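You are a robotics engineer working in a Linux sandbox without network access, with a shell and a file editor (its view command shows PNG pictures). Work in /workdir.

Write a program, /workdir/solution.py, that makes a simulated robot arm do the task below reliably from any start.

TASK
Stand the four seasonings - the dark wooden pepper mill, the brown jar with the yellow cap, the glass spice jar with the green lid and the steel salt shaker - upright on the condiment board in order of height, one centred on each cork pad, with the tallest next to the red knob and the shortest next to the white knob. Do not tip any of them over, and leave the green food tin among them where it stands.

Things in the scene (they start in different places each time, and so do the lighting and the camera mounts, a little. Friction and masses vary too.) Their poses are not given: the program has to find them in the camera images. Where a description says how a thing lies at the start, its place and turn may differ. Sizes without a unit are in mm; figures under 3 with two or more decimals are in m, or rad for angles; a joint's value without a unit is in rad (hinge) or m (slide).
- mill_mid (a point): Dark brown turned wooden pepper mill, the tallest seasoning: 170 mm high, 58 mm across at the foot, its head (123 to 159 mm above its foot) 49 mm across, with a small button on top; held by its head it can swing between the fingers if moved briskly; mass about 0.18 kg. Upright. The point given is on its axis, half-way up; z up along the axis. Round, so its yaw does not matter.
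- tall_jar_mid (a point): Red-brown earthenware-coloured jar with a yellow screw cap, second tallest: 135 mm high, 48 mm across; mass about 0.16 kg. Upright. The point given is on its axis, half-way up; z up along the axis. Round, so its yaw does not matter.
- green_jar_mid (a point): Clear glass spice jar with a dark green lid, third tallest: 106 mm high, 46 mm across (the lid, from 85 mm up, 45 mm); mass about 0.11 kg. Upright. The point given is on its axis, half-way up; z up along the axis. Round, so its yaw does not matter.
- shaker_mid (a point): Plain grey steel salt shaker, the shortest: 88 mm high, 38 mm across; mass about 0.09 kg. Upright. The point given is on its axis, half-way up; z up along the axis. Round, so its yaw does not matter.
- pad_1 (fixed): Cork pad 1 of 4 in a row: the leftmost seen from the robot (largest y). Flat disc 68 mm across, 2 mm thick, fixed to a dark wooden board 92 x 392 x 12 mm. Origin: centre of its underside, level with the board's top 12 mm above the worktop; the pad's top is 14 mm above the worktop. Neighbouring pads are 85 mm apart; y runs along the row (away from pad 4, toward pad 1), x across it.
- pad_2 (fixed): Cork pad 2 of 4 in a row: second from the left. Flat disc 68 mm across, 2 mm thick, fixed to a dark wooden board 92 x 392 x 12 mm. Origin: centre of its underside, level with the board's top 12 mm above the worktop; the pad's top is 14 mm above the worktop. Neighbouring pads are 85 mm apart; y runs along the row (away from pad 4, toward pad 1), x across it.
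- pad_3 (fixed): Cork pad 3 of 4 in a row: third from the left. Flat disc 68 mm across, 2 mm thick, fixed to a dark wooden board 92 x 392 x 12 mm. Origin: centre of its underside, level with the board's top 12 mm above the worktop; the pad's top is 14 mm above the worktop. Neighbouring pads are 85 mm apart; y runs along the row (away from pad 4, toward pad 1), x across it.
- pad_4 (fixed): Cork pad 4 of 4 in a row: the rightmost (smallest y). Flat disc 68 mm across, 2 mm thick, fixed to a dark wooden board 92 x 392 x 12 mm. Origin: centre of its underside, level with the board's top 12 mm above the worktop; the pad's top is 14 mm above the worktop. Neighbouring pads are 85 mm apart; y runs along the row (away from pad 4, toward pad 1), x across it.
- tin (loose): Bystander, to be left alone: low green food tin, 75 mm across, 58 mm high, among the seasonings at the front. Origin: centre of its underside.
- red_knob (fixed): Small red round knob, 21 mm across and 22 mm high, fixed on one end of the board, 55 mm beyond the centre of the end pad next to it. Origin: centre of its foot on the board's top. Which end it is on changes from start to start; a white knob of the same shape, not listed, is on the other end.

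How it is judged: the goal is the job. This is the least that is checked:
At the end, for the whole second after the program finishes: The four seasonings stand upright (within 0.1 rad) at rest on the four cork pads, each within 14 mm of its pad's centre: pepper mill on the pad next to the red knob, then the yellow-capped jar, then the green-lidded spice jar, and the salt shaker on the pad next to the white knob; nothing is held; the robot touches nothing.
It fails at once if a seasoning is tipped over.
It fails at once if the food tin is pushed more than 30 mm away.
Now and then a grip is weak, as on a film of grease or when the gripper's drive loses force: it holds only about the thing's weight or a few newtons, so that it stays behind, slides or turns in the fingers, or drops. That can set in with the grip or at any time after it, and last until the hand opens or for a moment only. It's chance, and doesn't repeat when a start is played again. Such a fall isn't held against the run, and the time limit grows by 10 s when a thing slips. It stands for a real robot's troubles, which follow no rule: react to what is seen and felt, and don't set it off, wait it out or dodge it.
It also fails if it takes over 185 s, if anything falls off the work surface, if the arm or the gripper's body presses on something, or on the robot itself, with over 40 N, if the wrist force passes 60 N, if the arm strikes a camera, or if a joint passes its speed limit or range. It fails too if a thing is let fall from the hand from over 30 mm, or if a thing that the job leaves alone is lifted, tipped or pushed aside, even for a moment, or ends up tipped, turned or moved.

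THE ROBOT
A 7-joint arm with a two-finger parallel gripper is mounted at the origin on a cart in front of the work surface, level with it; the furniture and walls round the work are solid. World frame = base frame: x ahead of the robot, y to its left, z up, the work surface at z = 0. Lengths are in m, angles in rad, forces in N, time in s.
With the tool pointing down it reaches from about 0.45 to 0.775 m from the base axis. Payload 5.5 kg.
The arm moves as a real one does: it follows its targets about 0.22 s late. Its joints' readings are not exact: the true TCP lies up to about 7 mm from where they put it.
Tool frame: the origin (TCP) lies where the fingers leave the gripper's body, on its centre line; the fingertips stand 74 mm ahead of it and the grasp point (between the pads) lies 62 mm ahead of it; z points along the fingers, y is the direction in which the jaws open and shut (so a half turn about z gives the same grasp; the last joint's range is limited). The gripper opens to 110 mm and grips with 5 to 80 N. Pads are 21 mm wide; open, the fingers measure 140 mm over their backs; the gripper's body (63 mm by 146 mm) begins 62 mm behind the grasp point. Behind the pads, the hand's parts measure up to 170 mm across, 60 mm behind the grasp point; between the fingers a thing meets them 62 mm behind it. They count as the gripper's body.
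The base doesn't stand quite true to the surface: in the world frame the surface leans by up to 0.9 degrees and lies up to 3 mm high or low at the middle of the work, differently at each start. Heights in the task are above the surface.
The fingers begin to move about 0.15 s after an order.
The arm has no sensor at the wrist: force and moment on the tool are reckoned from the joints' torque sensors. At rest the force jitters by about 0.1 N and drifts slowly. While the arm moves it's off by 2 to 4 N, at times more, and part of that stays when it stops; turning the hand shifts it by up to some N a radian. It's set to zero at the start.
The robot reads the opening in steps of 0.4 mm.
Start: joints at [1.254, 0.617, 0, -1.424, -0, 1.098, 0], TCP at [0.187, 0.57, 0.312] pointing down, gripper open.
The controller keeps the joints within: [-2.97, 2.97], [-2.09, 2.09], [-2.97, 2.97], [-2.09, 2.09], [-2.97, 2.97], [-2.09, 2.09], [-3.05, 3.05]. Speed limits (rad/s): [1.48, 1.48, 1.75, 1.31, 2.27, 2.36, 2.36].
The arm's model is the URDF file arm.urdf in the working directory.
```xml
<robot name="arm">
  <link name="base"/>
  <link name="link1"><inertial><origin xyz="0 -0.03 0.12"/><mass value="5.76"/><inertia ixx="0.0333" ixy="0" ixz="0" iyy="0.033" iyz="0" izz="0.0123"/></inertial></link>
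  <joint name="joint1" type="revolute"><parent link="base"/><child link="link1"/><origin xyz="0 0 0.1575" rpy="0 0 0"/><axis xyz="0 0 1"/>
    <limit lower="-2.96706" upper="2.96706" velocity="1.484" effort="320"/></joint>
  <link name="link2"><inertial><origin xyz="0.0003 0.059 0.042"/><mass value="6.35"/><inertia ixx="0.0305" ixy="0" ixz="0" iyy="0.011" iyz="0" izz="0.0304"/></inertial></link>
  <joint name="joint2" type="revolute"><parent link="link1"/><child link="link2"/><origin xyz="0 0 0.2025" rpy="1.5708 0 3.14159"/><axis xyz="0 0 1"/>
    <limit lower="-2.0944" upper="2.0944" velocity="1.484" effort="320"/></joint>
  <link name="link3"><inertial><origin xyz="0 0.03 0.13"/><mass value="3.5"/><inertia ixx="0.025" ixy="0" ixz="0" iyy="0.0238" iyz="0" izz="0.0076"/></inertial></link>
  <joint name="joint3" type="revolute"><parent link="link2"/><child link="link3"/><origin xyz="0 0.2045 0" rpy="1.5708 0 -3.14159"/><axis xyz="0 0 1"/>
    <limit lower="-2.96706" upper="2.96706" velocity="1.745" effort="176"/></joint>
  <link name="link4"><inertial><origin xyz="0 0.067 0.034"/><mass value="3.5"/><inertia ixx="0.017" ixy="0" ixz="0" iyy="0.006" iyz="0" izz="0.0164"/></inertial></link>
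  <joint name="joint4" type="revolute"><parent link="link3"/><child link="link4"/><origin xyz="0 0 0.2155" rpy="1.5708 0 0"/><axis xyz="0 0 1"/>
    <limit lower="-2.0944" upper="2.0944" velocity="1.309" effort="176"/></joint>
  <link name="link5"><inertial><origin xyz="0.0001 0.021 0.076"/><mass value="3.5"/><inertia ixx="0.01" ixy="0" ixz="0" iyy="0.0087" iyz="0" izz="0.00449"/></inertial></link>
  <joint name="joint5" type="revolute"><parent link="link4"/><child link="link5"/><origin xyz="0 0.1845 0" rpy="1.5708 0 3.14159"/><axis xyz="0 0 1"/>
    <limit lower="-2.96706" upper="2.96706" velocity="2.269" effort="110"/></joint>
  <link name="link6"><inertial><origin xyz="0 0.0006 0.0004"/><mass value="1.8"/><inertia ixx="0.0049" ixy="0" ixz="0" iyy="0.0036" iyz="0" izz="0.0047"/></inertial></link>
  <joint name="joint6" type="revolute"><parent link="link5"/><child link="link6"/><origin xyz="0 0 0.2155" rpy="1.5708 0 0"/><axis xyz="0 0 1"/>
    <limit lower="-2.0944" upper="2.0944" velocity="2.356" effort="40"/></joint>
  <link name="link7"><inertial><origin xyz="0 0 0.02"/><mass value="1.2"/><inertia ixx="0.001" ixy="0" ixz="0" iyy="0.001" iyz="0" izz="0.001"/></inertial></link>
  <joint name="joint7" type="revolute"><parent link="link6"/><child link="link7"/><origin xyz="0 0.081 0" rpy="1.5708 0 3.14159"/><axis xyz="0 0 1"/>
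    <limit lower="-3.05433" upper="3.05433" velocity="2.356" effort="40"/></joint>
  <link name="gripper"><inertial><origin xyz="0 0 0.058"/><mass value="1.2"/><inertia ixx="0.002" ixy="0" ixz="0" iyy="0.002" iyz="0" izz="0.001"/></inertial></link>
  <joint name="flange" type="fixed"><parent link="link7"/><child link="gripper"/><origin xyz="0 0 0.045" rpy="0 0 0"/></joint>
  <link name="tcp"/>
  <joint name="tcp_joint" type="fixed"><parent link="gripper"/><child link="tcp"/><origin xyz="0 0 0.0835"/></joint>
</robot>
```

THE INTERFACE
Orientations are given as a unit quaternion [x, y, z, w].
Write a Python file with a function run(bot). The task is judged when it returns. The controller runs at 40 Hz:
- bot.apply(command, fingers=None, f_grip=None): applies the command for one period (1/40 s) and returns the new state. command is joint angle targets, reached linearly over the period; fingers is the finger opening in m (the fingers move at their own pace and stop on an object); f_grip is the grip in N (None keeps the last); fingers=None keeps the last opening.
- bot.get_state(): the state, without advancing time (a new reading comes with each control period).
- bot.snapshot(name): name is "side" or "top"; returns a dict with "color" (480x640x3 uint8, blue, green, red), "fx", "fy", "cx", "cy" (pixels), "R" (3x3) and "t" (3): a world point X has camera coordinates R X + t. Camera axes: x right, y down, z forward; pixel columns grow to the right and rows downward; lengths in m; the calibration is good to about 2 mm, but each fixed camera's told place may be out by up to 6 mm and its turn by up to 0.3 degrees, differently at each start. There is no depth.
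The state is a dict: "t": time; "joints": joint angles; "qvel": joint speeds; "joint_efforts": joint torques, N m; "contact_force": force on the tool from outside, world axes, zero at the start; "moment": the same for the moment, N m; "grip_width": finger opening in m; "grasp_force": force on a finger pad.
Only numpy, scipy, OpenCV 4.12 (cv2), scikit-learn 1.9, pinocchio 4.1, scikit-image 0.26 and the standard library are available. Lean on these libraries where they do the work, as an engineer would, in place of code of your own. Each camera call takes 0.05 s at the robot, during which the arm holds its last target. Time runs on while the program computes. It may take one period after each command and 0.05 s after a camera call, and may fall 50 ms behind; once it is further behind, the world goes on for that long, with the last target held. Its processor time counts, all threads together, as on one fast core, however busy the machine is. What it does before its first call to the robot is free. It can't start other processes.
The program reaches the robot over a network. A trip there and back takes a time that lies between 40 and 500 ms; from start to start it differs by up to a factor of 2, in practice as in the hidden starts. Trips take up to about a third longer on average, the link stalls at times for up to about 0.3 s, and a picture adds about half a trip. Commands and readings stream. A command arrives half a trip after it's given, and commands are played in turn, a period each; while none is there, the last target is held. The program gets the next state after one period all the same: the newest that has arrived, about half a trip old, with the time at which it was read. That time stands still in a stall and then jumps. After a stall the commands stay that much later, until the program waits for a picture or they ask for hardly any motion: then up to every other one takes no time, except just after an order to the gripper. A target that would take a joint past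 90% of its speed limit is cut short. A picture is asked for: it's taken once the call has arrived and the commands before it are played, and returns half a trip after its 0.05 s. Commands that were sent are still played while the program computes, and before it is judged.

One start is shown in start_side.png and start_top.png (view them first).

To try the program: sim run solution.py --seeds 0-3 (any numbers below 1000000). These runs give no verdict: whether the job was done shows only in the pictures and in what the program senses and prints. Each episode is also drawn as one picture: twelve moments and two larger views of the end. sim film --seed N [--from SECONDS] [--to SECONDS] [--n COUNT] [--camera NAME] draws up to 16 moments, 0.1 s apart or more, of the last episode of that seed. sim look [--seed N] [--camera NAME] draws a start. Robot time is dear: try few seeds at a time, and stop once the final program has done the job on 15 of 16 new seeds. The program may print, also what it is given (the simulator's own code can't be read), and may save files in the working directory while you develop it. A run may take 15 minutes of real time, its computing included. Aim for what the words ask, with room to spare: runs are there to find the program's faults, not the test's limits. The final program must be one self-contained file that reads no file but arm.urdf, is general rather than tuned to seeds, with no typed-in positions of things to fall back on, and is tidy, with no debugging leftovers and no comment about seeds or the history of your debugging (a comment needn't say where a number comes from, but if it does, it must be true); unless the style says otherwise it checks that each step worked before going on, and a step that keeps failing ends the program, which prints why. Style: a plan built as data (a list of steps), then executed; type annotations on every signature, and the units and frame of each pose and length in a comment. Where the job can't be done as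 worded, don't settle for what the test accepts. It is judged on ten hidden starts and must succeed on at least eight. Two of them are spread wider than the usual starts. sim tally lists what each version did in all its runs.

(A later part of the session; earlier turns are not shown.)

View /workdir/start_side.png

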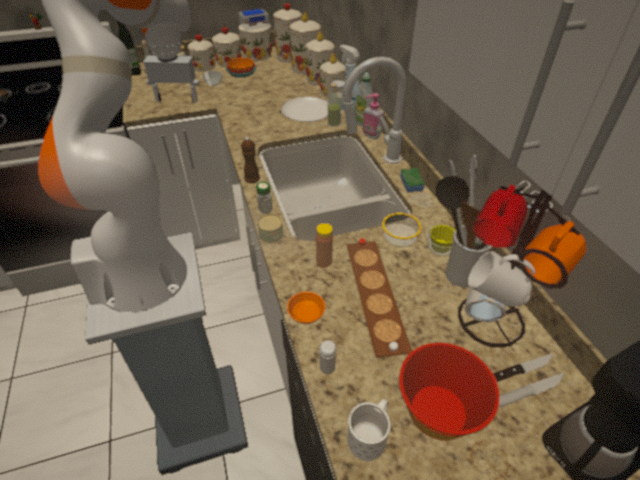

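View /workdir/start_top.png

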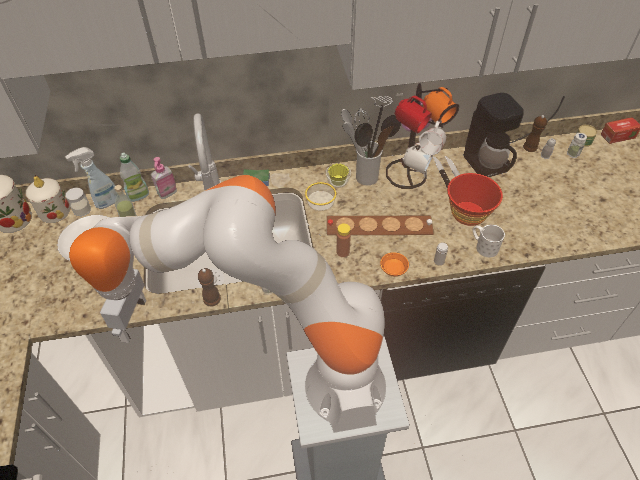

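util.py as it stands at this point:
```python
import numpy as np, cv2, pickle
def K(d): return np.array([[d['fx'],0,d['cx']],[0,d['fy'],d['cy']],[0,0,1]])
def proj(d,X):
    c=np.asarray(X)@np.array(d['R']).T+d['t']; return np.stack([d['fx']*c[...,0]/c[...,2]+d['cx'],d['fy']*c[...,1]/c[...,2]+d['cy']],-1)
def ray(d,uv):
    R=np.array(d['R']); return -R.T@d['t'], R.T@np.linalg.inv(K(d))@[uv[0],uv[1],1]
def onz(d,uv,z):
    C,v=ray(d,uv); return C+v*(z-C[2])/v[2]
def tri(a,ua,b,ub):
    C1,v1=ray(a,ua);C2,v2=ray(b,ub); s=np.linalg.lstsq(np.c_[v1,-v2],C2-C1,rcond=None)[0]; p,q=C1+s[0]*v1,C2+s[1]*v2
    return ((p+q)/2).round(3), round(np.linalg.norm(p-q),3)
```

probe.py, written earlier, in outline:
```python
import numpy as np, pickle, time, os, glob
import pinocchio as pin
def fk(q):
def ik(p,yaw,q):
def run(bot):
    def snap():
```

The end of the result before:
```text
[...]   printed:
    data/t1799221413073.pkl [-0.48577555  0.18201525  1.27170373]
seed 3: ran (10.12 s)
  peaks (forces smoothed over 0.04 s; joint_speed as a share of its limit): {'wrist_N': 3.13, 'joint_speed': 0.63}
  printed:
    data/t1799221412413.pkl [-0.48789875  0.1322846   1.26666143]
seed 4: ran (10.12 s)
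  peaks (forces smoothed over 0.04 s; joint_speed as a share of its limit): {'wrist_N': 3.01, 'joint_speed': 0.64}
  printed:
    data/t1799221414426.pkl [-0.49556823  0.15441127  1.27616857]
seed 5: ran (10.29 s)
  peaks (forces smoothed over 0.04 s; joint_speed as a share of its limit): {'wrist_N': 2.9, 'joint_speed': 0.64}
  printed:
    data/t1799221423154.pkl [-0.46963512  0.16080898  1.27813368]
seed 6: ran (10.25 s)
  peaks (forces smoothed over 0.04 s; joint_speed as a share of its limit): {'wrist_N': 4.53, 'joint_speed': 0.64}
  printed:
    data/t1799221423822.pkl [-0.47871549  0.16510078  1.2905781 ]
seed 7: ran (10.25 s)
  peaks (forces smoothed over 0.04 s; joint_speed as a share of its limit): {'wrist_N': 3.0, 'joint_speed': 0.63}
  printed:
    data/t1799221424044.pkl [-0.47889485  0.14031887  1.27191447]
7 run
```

```bash
cd /workdir/data; i=1; for n in 412444 413073 412413 414426 423154 423822 424044; do mv t1799221$n.pkl s$i.pkl; i=$((i+1)); done; cd ..; python - <<'E'
from util import *
rows=[];rows2=[]
for i in range(8):
    out,log=pickle.load(open(f'data/s{i}.pkl','rb'))
    a=np.hstack([out[0]['top']['color'][180:320,300:500],out[4]['top']['color'][180:320,180:380]])
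    rows.append(cv2.resize(a,None,fx=2.5,fy=2.5,interpolation=cv2.INTER_CUBIC))
    rows2.append(cv2.resize(out[0]['side']['color'][120:410,230:430],None,fx=2.5,fy=2.5,interpolation=cv2.INTER_CUBIC))
cv2.imwrite('pics/a.png',np.hstack([np.vstack(rows[:4]),np.vstack(rows[4:])]))
cv2.imwrite('pics/b.png',np.vstack([np.hstack(rows2[:4]),np.hstack(rows2[4:])]))
out,log=pickle.load(open(f'data/s1.pkl','rb'))
cv2.imwrite('pics/c.png',np.vstack([np.hstack([o[c]['color'][:400,100:550] for o in out[1:5]]) for c in ('side','top')])[:,:])
E
```

View /workdir/pics/a.png

View /workdir/pics/b.png

View /workdir/pics/c.png

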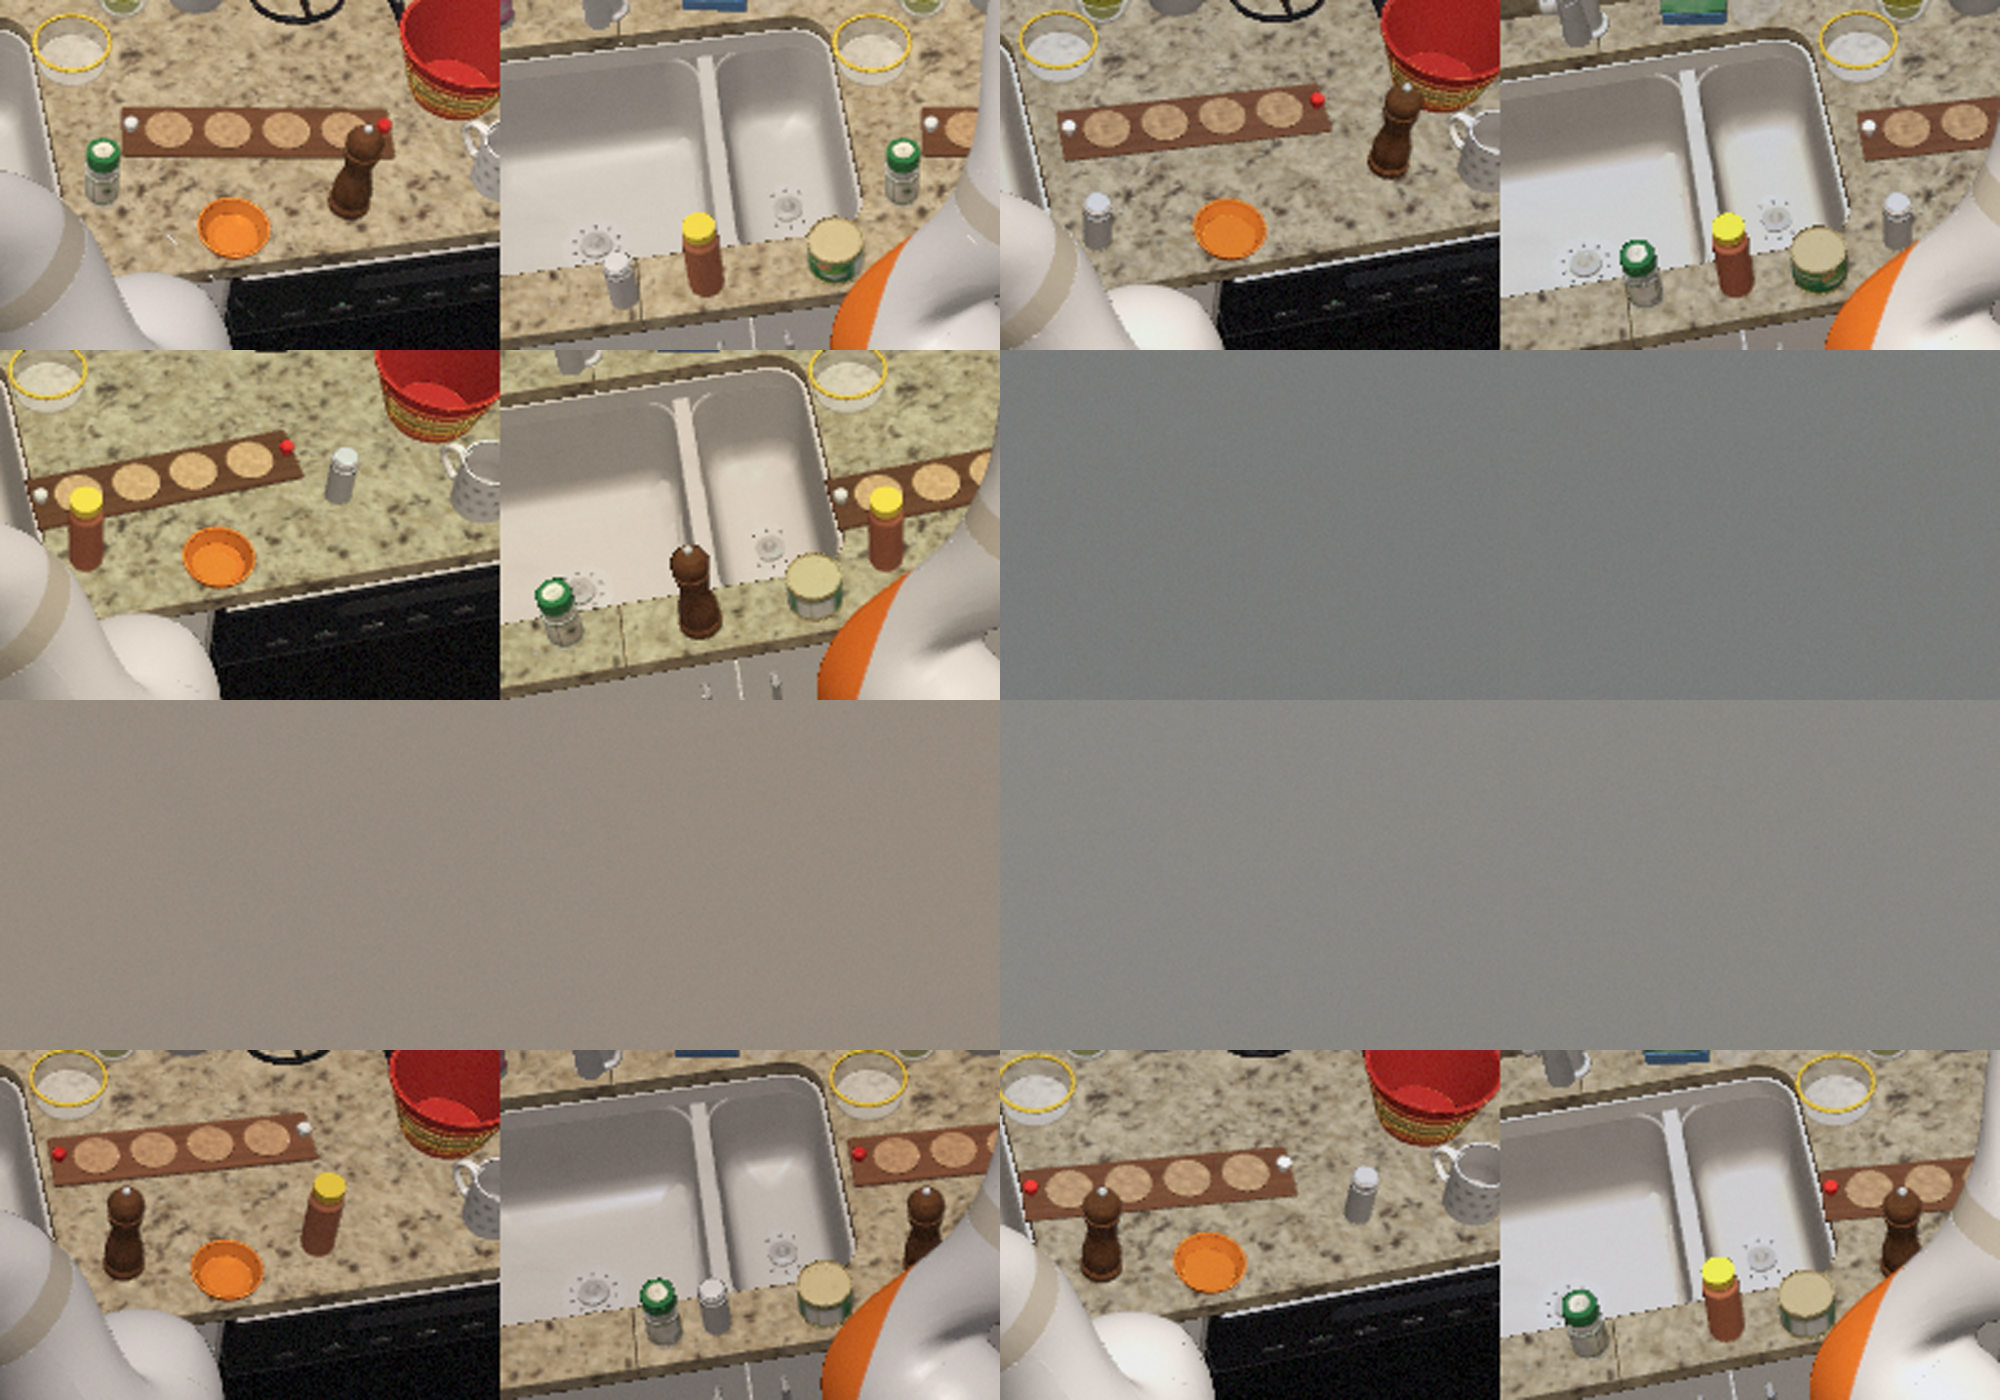

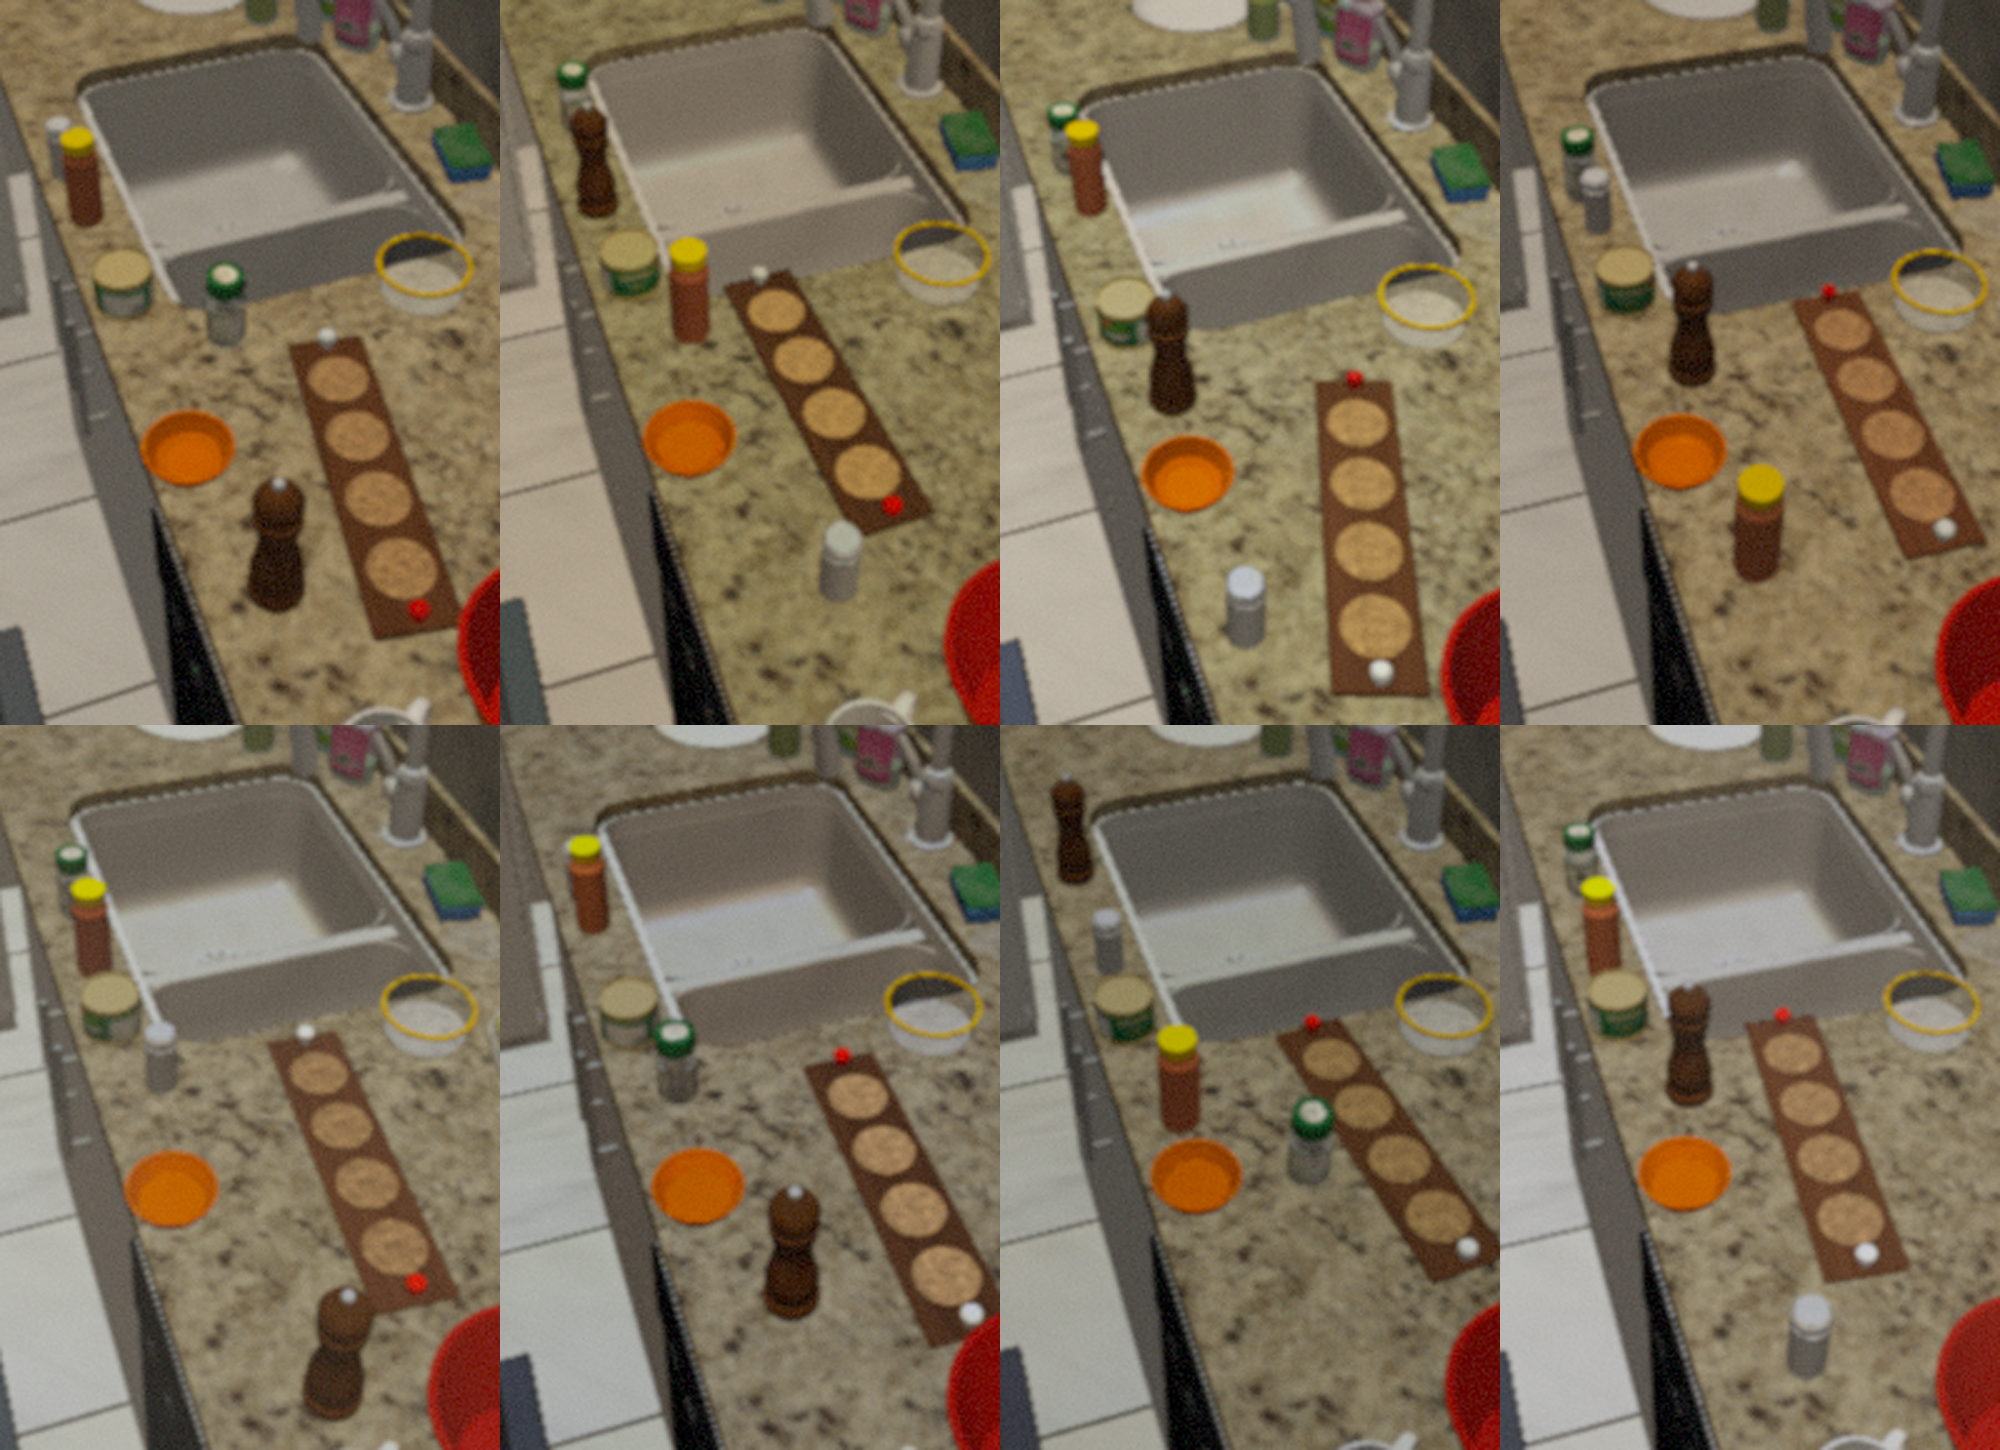

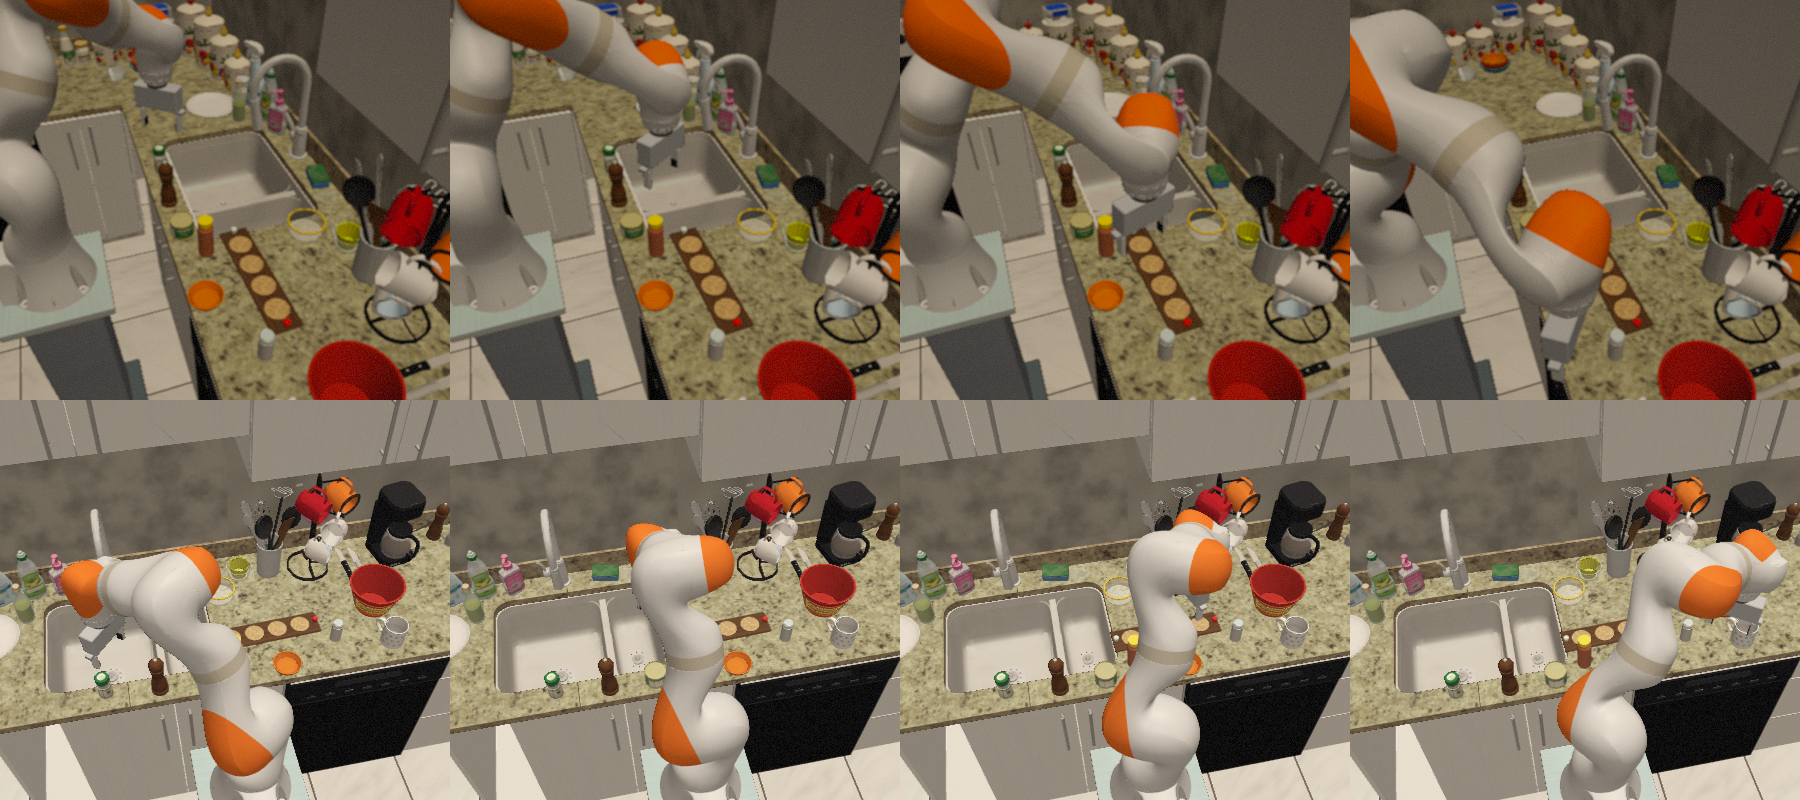

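```bash
cd /workdir; python - <<'E'
from util import *
ims=[]
for i in range(8):
    out,log=pickle.load(open(f'data/s{i}.pkl','rb'))
    d=out[0]['top'];e=out[0]['side']; print(i,(-d['R'].T@d['t']).round(3),d['fx'],(-e['R'].T@e['t']).round(3),[round(o['top']['color'].std((0,1)).mean(),1) for o in out])
    ims.append(d['color'])
cv2.imwrite('pics/a.png',np.vstack([np.hstack(ims[:4]),np.hstack(ims[4:])]))
E
sim look --seed 2 --camera top
```

View /workdir/pics/a.png

```text
0 [-0.681  0.192  1.607] 568.7163489481487 [ 0.188 -0.954  0.951] [np.float64(52.2), np.float64(51.9), np.float64(51.8), np.float64(51.6), np.float64(51.6), np.float64(51.6), np.float64(51.6), np.float64(51.6), np.float64(51.6), np.float64(51.6)]
1 [-0.662  0.196  1.612] 568.7163489481487 [ 0.217 -0.941  0.984] [np.float64(52.4), np.float64(52.2), np.float64(51.8), np.float64(51.5), np.float64(51.4)]
2 [-0.7    0.17   1.625] 568.7163489481487 [ 0.207 -0.956  0.964] [np.float64(24.4), np.float64(24.3), np.float64(24.1), np.float64(24.0), np.float64(24.0)]
3 [-0.704  0.179  1.602] 568.7163489481487 [ 0.173 -0.953  0.96 ] [np.float64(52.5), np.float64(51.2), np.float64(50.7), np.float64(50.8), np.float64(50.2)]
4 [-0.666  0.198  1.607] 568.7163489481487 [ 0.203 -0.937  0.989] [np.float64(55.5), np.float64(55.2), np.float64(54.9), np.float64(54.8), np.float64(54.9)]
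5 [-0.706  0.172  1.628] 568.7163489481487 [ 0.217 -0.963  0.952] [np.float64(1.8), np.float64(1.8), np.float64(1.8), np.float64(1.8), np.float64(1.8)]
6 [-0.681  0.171  1.638] 568.7163489481487 [ 0.2   -0.955  0.985] [np.float64(27.2), np.float64(27.1), np.float64(26.8), np.float64(26.6), np.float64(26.6)]
7 [-0.692  0.185  1.589] 568.7163489481487 [ 0.182 -0.977  0.938] [np.float64(56.9), np.float64(56.5), np.float64(56.1), np.float64(55.9), np.float64(56.1)]
picture: /workdir/pics/look_4.png
```

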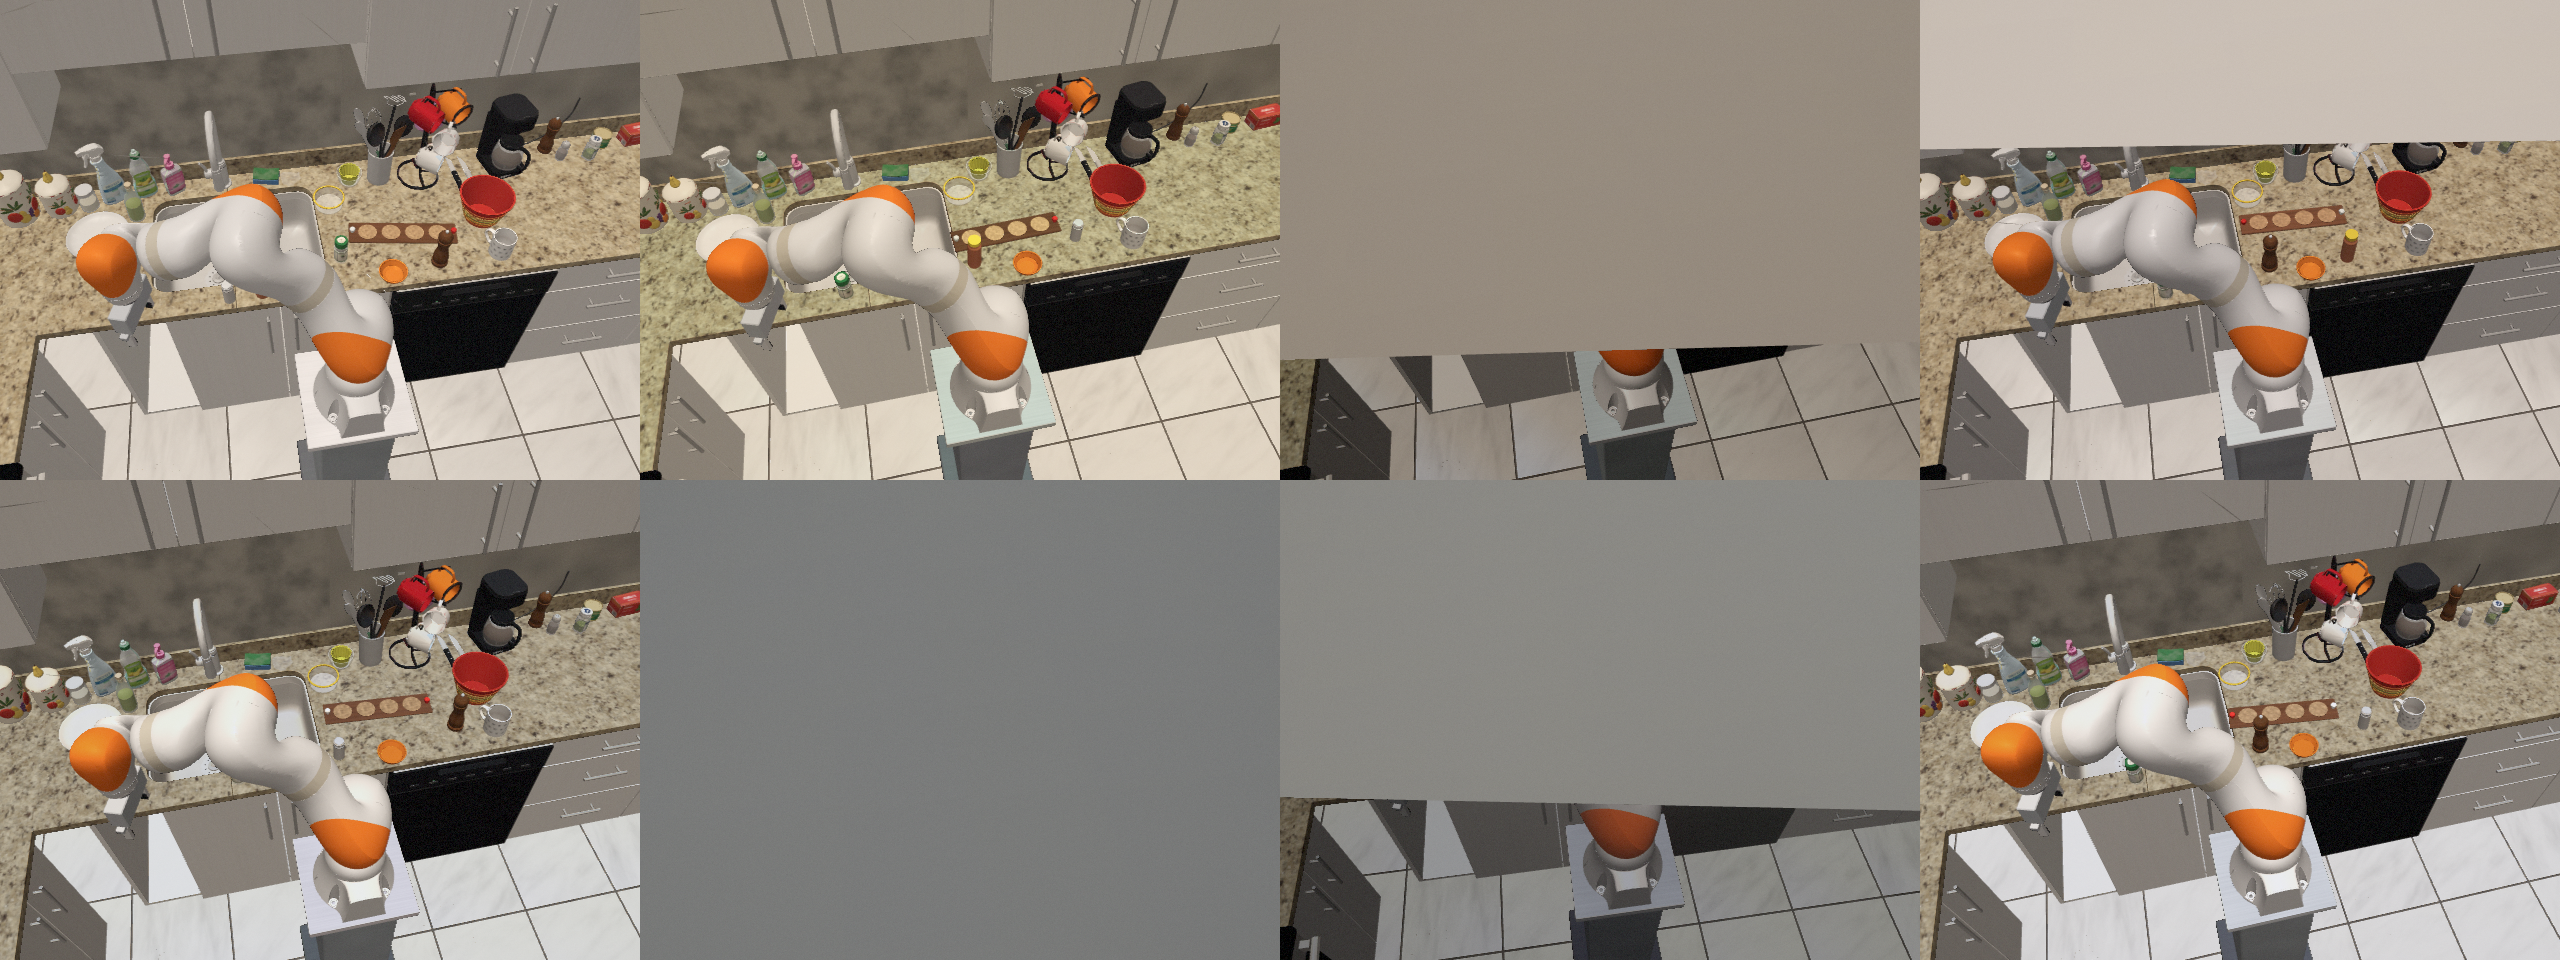

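```bash
cd /workdir; python - <<'E'
from util import *
# metric front views: vertical plane through the axis, facing the camera
items=[(0,(341,314),.17),(4,None,.17),(5,None,.17),(3,None,.135),(1,None,.135),(6,None,.106),(0,(320,230),.106),(2,None,.088),(7,None,.088),(0,(279,228),.058)]
big={(4,.17):(348,1296-725),(5,.17):(795-500,1193-725),(3,.135):(1760-1500,481),(1,.135):(688-500,250),(6,.106):(1313-1000,1111-725),(2,.088):(1246-1000,581),(7,.088):(1812-1500,1310-725)}
ims=[]
for i,uv,h in items:
    out,log=pickle.load(open(f'data/s{i}.pkl','rb')); d=out[0]['side']; im=np.mean([o['side']['color'] for o in out[:3]],0).astype(np.float32)
    if uv is None: b=big[(i,h)]; uv=(230+(b[0]+.5)/2.5-.5,120+(b[1]+.5)/2.5-.5)
    P=onz(d,uv,h); C=-d['R'].T@d['t']; f=(P-C);el=np.degrees(np.arctan2(-f[2],np.hypot(*f[:2])));f[2]=0;f/=np.linalg.norm(f); r=np.array([f[1],-f[0],0])
    a,z=np.meshgrid(np.arange(-50,50,.5)/1000,np.arange(220,-60,-.5)/1000)
    X=np.r_[P[:2],0]+a[...,None]*r+z[...,None]*[0,0,1]
    m=proj(d,X).astype(np.float32); v=cv2.remap(im,m[...,0],m[...,1],cv2.INTER_CUBIC); v=np.clip(v*1.5,0,255).astype(np.uint8)
    for zz in range(0,200,20): cv2.line(v,(0,440-2*zz),(25,440-2*zz),(255,0,0),1)
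    for aa in (-20,0,20): cv2.line(v,(100+2*aa,0),(100+2*aa,15),(255,0,0),1)
    print(i,P.round(3),el.round()); ims.append(v)
cv2.imwrite('pics/a.png',np.hstack(ims))
E
for s in $(seq 100 147); do f=$(sim look --seed $s --camera side | awk '{print $2}'); mv $f data/look$s.png; done; sim tally
```

View /workdir/pics/a.png

```text
0 [ 0.414 -0.394  0.17 ] 52.0
4 [ 0.468 -0.483  0.17 ] 57.0
5 [ 0.447 -0.368  0.17 ] 51.0
3 [ 0.425 -0.361  0.135] 52.0
1 [ 0.447 -0.051  0.135] 43.0
6 [ 0.529 -0.221  0.106] 48.0
0 [ 0.485 -0.05   0.106] 42.0
2 [ 0.399 -0.402  0.088] 56.0
7 [ 0.441 -0.449  0.088] 55.0
0 [0.389 0.054 0.058] 41.0
version 1, probe.py: 1 runs, on seeds 0; peak wrist force 0 N, highest fall 0 mm, largest shift of a thing to be left alone 0 mm
version 2, probe.py: 1 runs, on seeds 0; peak wrist force 3 N, highest fall 0 mm, largest shift of a thing to be left alone 0 mm
version 3, probe.py: 7 runs, on seeds 1-7; peak wrist force 4 N, highest fall 0 mm, largest shift of a thing to be left alone 0 mm
The program as it stands hasn't run.
```

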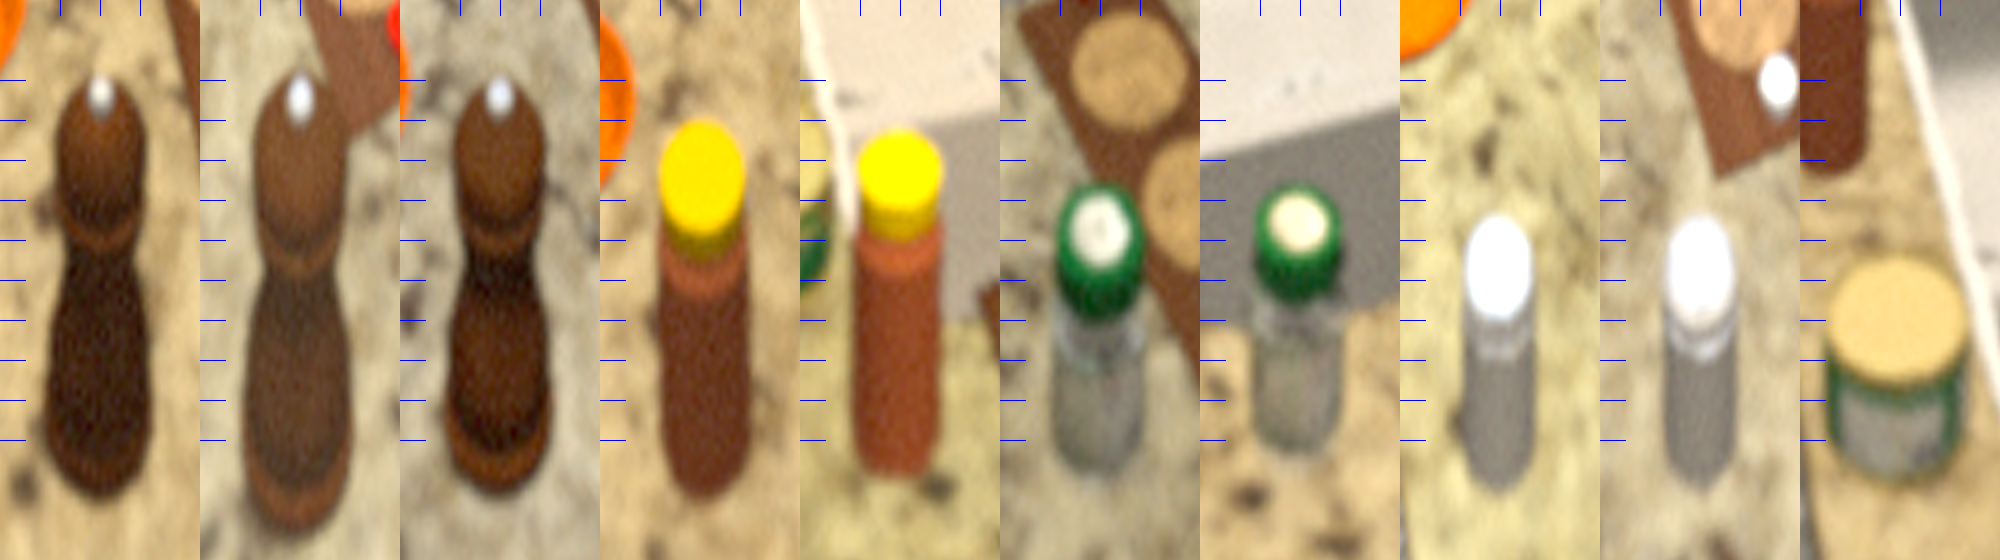

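```bash
cd /workdir; cat > handfit.py <<'E'
from util import *
from probe import fk
import pinocchio as pin, probe
from scipy.optimize import least_squares
SS=4
def box(lo,hi,T,C,lab):
    out=[]
    for ax in range(3):
        for sg,v in ((-1,lo),(1,hi)):
            a,b=[k for k in range(3) if k!=ax]
            P=np.zeros((4,3));P[:,ax]=v[ax];P[:,a]=[lo[a],hi[a],hi[a],lo[a]];P[:,b]=[lo[b],lo[b],hi[b],hi[b]]
            W=P@T.rotation.T+T.translation
            if (C-W[0])@T.rotation[:,ax]*sg>0: out.append((W,lab(ax)))
    return out
names='bx by bz0 bz1 fx ft pt pz0 px cy cz0 cz1 cx0 cx1 fr'.split()
g0=np.array([25,73,-83,-11,10,14,3,50,10,30,-11,0,-3,15,32.])
def hand(g,T,w,C):
    bx,by,bz0,bz1,fx,ft,pt,pz0,px,cy,cz0,cz1,cx0,cx1,fr=g/1000; h=w/2; out=[]
    for s in sorted((1,-1),key=lambda s:s*(C-T.translation)@T.rotation[:,1]):
        Ts=T*pin.SE3(np.diag([s,s,1.]),np.zeros(3))
        f=box((-fx,h+pt,cz1),(fx,h+ft,.074),Ts,C,lambda a:3+min(a,1)); p=box((-px,h,pz0),(px,h+pt,.074),Ts,C,lambda a:5)
        out+=(p+f if (C-T.translation)@Ts.rotation[:,1]>h else f+p)
        out+=box((cx0,h,cz0),(cx1,h+cy,cz1),Ts,C,lambda a:a)
    out+=box((-bx,-by,bz0),(bx,by,bz1),T,C,lambda a:a)
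    return out
def ring(c,r): t=np.linspace(0,2*np.pi,24); return c+r*np.c_[np.cos(t),np.sin(t),0*t]
def armmask(d,q,T):
    m=np.zeros((480,640),np.uint8); pin.forwardKinematics(probe.M,probe.D,q); o=[probe.D.oMi[i].translation.copy() for i in (2,4,6)]
    for a,b,r in ((o[0]*0,o[0],.14),(o[0],o[1],.125),(o[1],o[2],.11),(o[2],o[2]-[0,0,.03],.095)):
        for u in np.linspace(0,1,15):
            p=a+(b-a)*u; z=(d['R']@p+d['t'])[2]; cv2.circle(m,tuple(proj(d,p).round().astype(int)),int(r*d['fx']/z),1,-1)
    P=np.vstack([ring(T.translation+[0,0,.08],.04),ring(T.translation+[0,0,.11],.058),ring(T.translation+[0,0,.2],.07)])
    cv2.fillConvexPoly(m,cv2.convexHull(proj(d,P).round().astype(np.int32)),1)
    return m
def render(d,pat,x0,y0,n,sh,blur):
    L=np.zeros((n*SS,n*SS),np.uint8)
    for W,l in pat:
        u=((proj(d,W)+sh-[x0,y0]+.5)*SS-.5)*16
        cv2.fillConvexPoly(L,u.round().astype(np.int32),l+1,shift=4)
    return np.stack([cv2.GaussianBlur(cv2.resize((L==k+1).astype(np.float32),(n,n),interpolation=cv2.INTER_AREA),(0,0),blur) for k in range(6)],-1)
obs=[]
for sd in (0,1,4):
  out,_=pickle.load(open(f'data/s{sd}.pkl','rb'))
  for cam in ('side','top'):
    ms=[armmask(o[cam],o['s']['joints'],fk(o['s']['joints'])) for o in out]
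    for i,o in enumerate(out):
        d=o[cam];T=fk(o['s']['joints']);n=120;x0,y0=(proj(d,T.translation)-60).astype(int); y0=max(y0,0);sl=np.s_[y0:y0+n,x0:x0+n]
        j=(4 if i<2 else 0); B=out[j][cam]['color'][sl].astype(float); W=(1-ms[i][sl])*(1-ms[j][sl])
        A=render(d,hand(g0,T,.11,-d['R'].T@d['t']),x0,y0,n,0,.8).sum(-1)
        if (A*W).sum()<.55*A.sum(): continue
        W=W*cv2.dilate((A>.1).astype(np.uint8),np.ones((13,13)))
        obs.append(dict(d=d,T=T,w=o['s']['grip_width'],x0=x0,y0=y0,I=d['color'][sl].astype(float),B=B,W=W>0,cam=cam,sh=np.zeros(2),id=(sd,cam,i)))
def res(o,g,sh,bl,show=False):
    d=o['d'];A=render(d,hand(g,o['T'],o['w'],-d['R'].T@d['t']),o['x0'],o['y0'],120,sh,bl[o['cam']=='top'])
    Y=o['I']-(1-A.sum(-1))[...,None]*o['B'];a=A[o['W']];c=np.linalg.solve(a.T@a+1e-2*np.eye(6),a.T@Y[o['W']])
    if show: return (A@c+(1-A.sum(-1))[...,None]*o['B']),c
    r=(Y[o['W']]-a@c).ravel(); return r/np.sqrt(1+abs(r)/20)
def gn(f,x,st,it):
    for _ in range(it):
        r=f(x);J=np.stack([(f(x+e)-f(x-e))/2 for e in np.diag(st)],1);x=x-st*np.linalg.solve(J.T@J+np.eye(len(x))*50,J.T@r)
    return x
g=g0.copy();bl=np.array([.9,.5])
for it in range(8):
    for o in obs: o['sh']=gn(lambda s:res(o,g,s,bl),o['sh'],np.array([.5,.5]),8 if it==0 else 2)
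    v=gn(lambda v:np.concatenate([res(o,v[:15],o['sh'],v[15:]) for o in obs]),np.r_[g,bl],np.r_[np.ones(15),.1,.1],1);g,bl=v[:15],v[15:]
    print(dict(zip(names,g.round(1).tolist())),bl.round(2))
ims=[]
for o in obs:
    m,c=res(o,g,o['sh'],bl,True);print(o['id'],o['sh'].round(2),res(o,g,o['sh'],bl).std().round(1),c[2].round())
    ims.append(np.vstack([o['I'],m,128+2*(o['I']-m)*o['W'][...,None]]))
cv2.imwrite('pics/a.png',cv2.resize(np.clip(np.hstack(ims[:8]),0,255).astype(np.uint8),None,fx=2.2,fy=2.2))
E
time python handfit.py
```

View /workdir/pics/a.png

```text
Traceback (most recent call last):
  File "/workdir/handfit.py", line 64, in <module>
    for o in obs: o['sh']=gn(lambda s:res(o,g,s,bl),o['sh'],np.array([.5,.5]),8 if it==0 else 2)
                          ~~^^^^^^^^^^^^^^^^^^^^^^^^^^^^^^^^^^^^^^^^^^^^^^^^^^^^^^^^^^^^^^^^^^^^
  File "/workdir/handfit.py", line 60, in gn
    r=f(x);J=np.stack([(f(x+e)-f(x-e))/2 for e in np.diag(st)],1);x=x-st*np.linalg.solve(J.T@J+np.eye(len(x))*50,J.T@r)
  File "/workdir/handfit.py", line 64, in <lambda>
    for o in obs: o['sh']=gn(lambda s:res(o,g,s,bl),o['sh'],np.array([.5,.5]),8 if it==0 else 2)
                                      ~~~^^^^^^^^^^
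  File "/workdir/handfit.py", line 54, in res
    d=o['d'];A=render(d,hand(g,o['T'],o['w'],-d['R'].T@d['t']),o['x0'],o['y0'],120,sh,bl[o['cam']=='top'])
               ~~~~~~^^^^^^^^^^^^^^^^^^^^^^^^^^^^^^^^^^^^^^^^^^^^^^^^^^^^^^^^^^^^^^^^^^^^^^^^^^^^^^^^^^^^^
  File "/workdir/handfit.py", line 40, in render
    return np.stack([cv2.GaussianBlur(cv2.resize((L==k+1).astype(np.float32),(n,n),interpolation=cv2.INTER_AREA),(0,0),blur) for k in range(6)],-1)
                     ~~~~~~~~~~~~~~~~^^^^^^^^^^^^^^^^^^^^^^^^^^^^^^^^^^^^^^^^^^^^^^^^^^^^^^^^^^^^^^^^^^^^^^^^^^^^^^^^^^^^^^^
cv2.error: OpenCV(4.12.0) :-1: error: (-5:Bad argument) in function 'GaussianBlur'
> Overload resolution failed:
>  - Argument 'sigmaX' can not be treated as a double
>  - Argument 'sigmaX' can not be treated as a double


real	0m0.835s
user	0m1.184s
sys	0m0.096s
```

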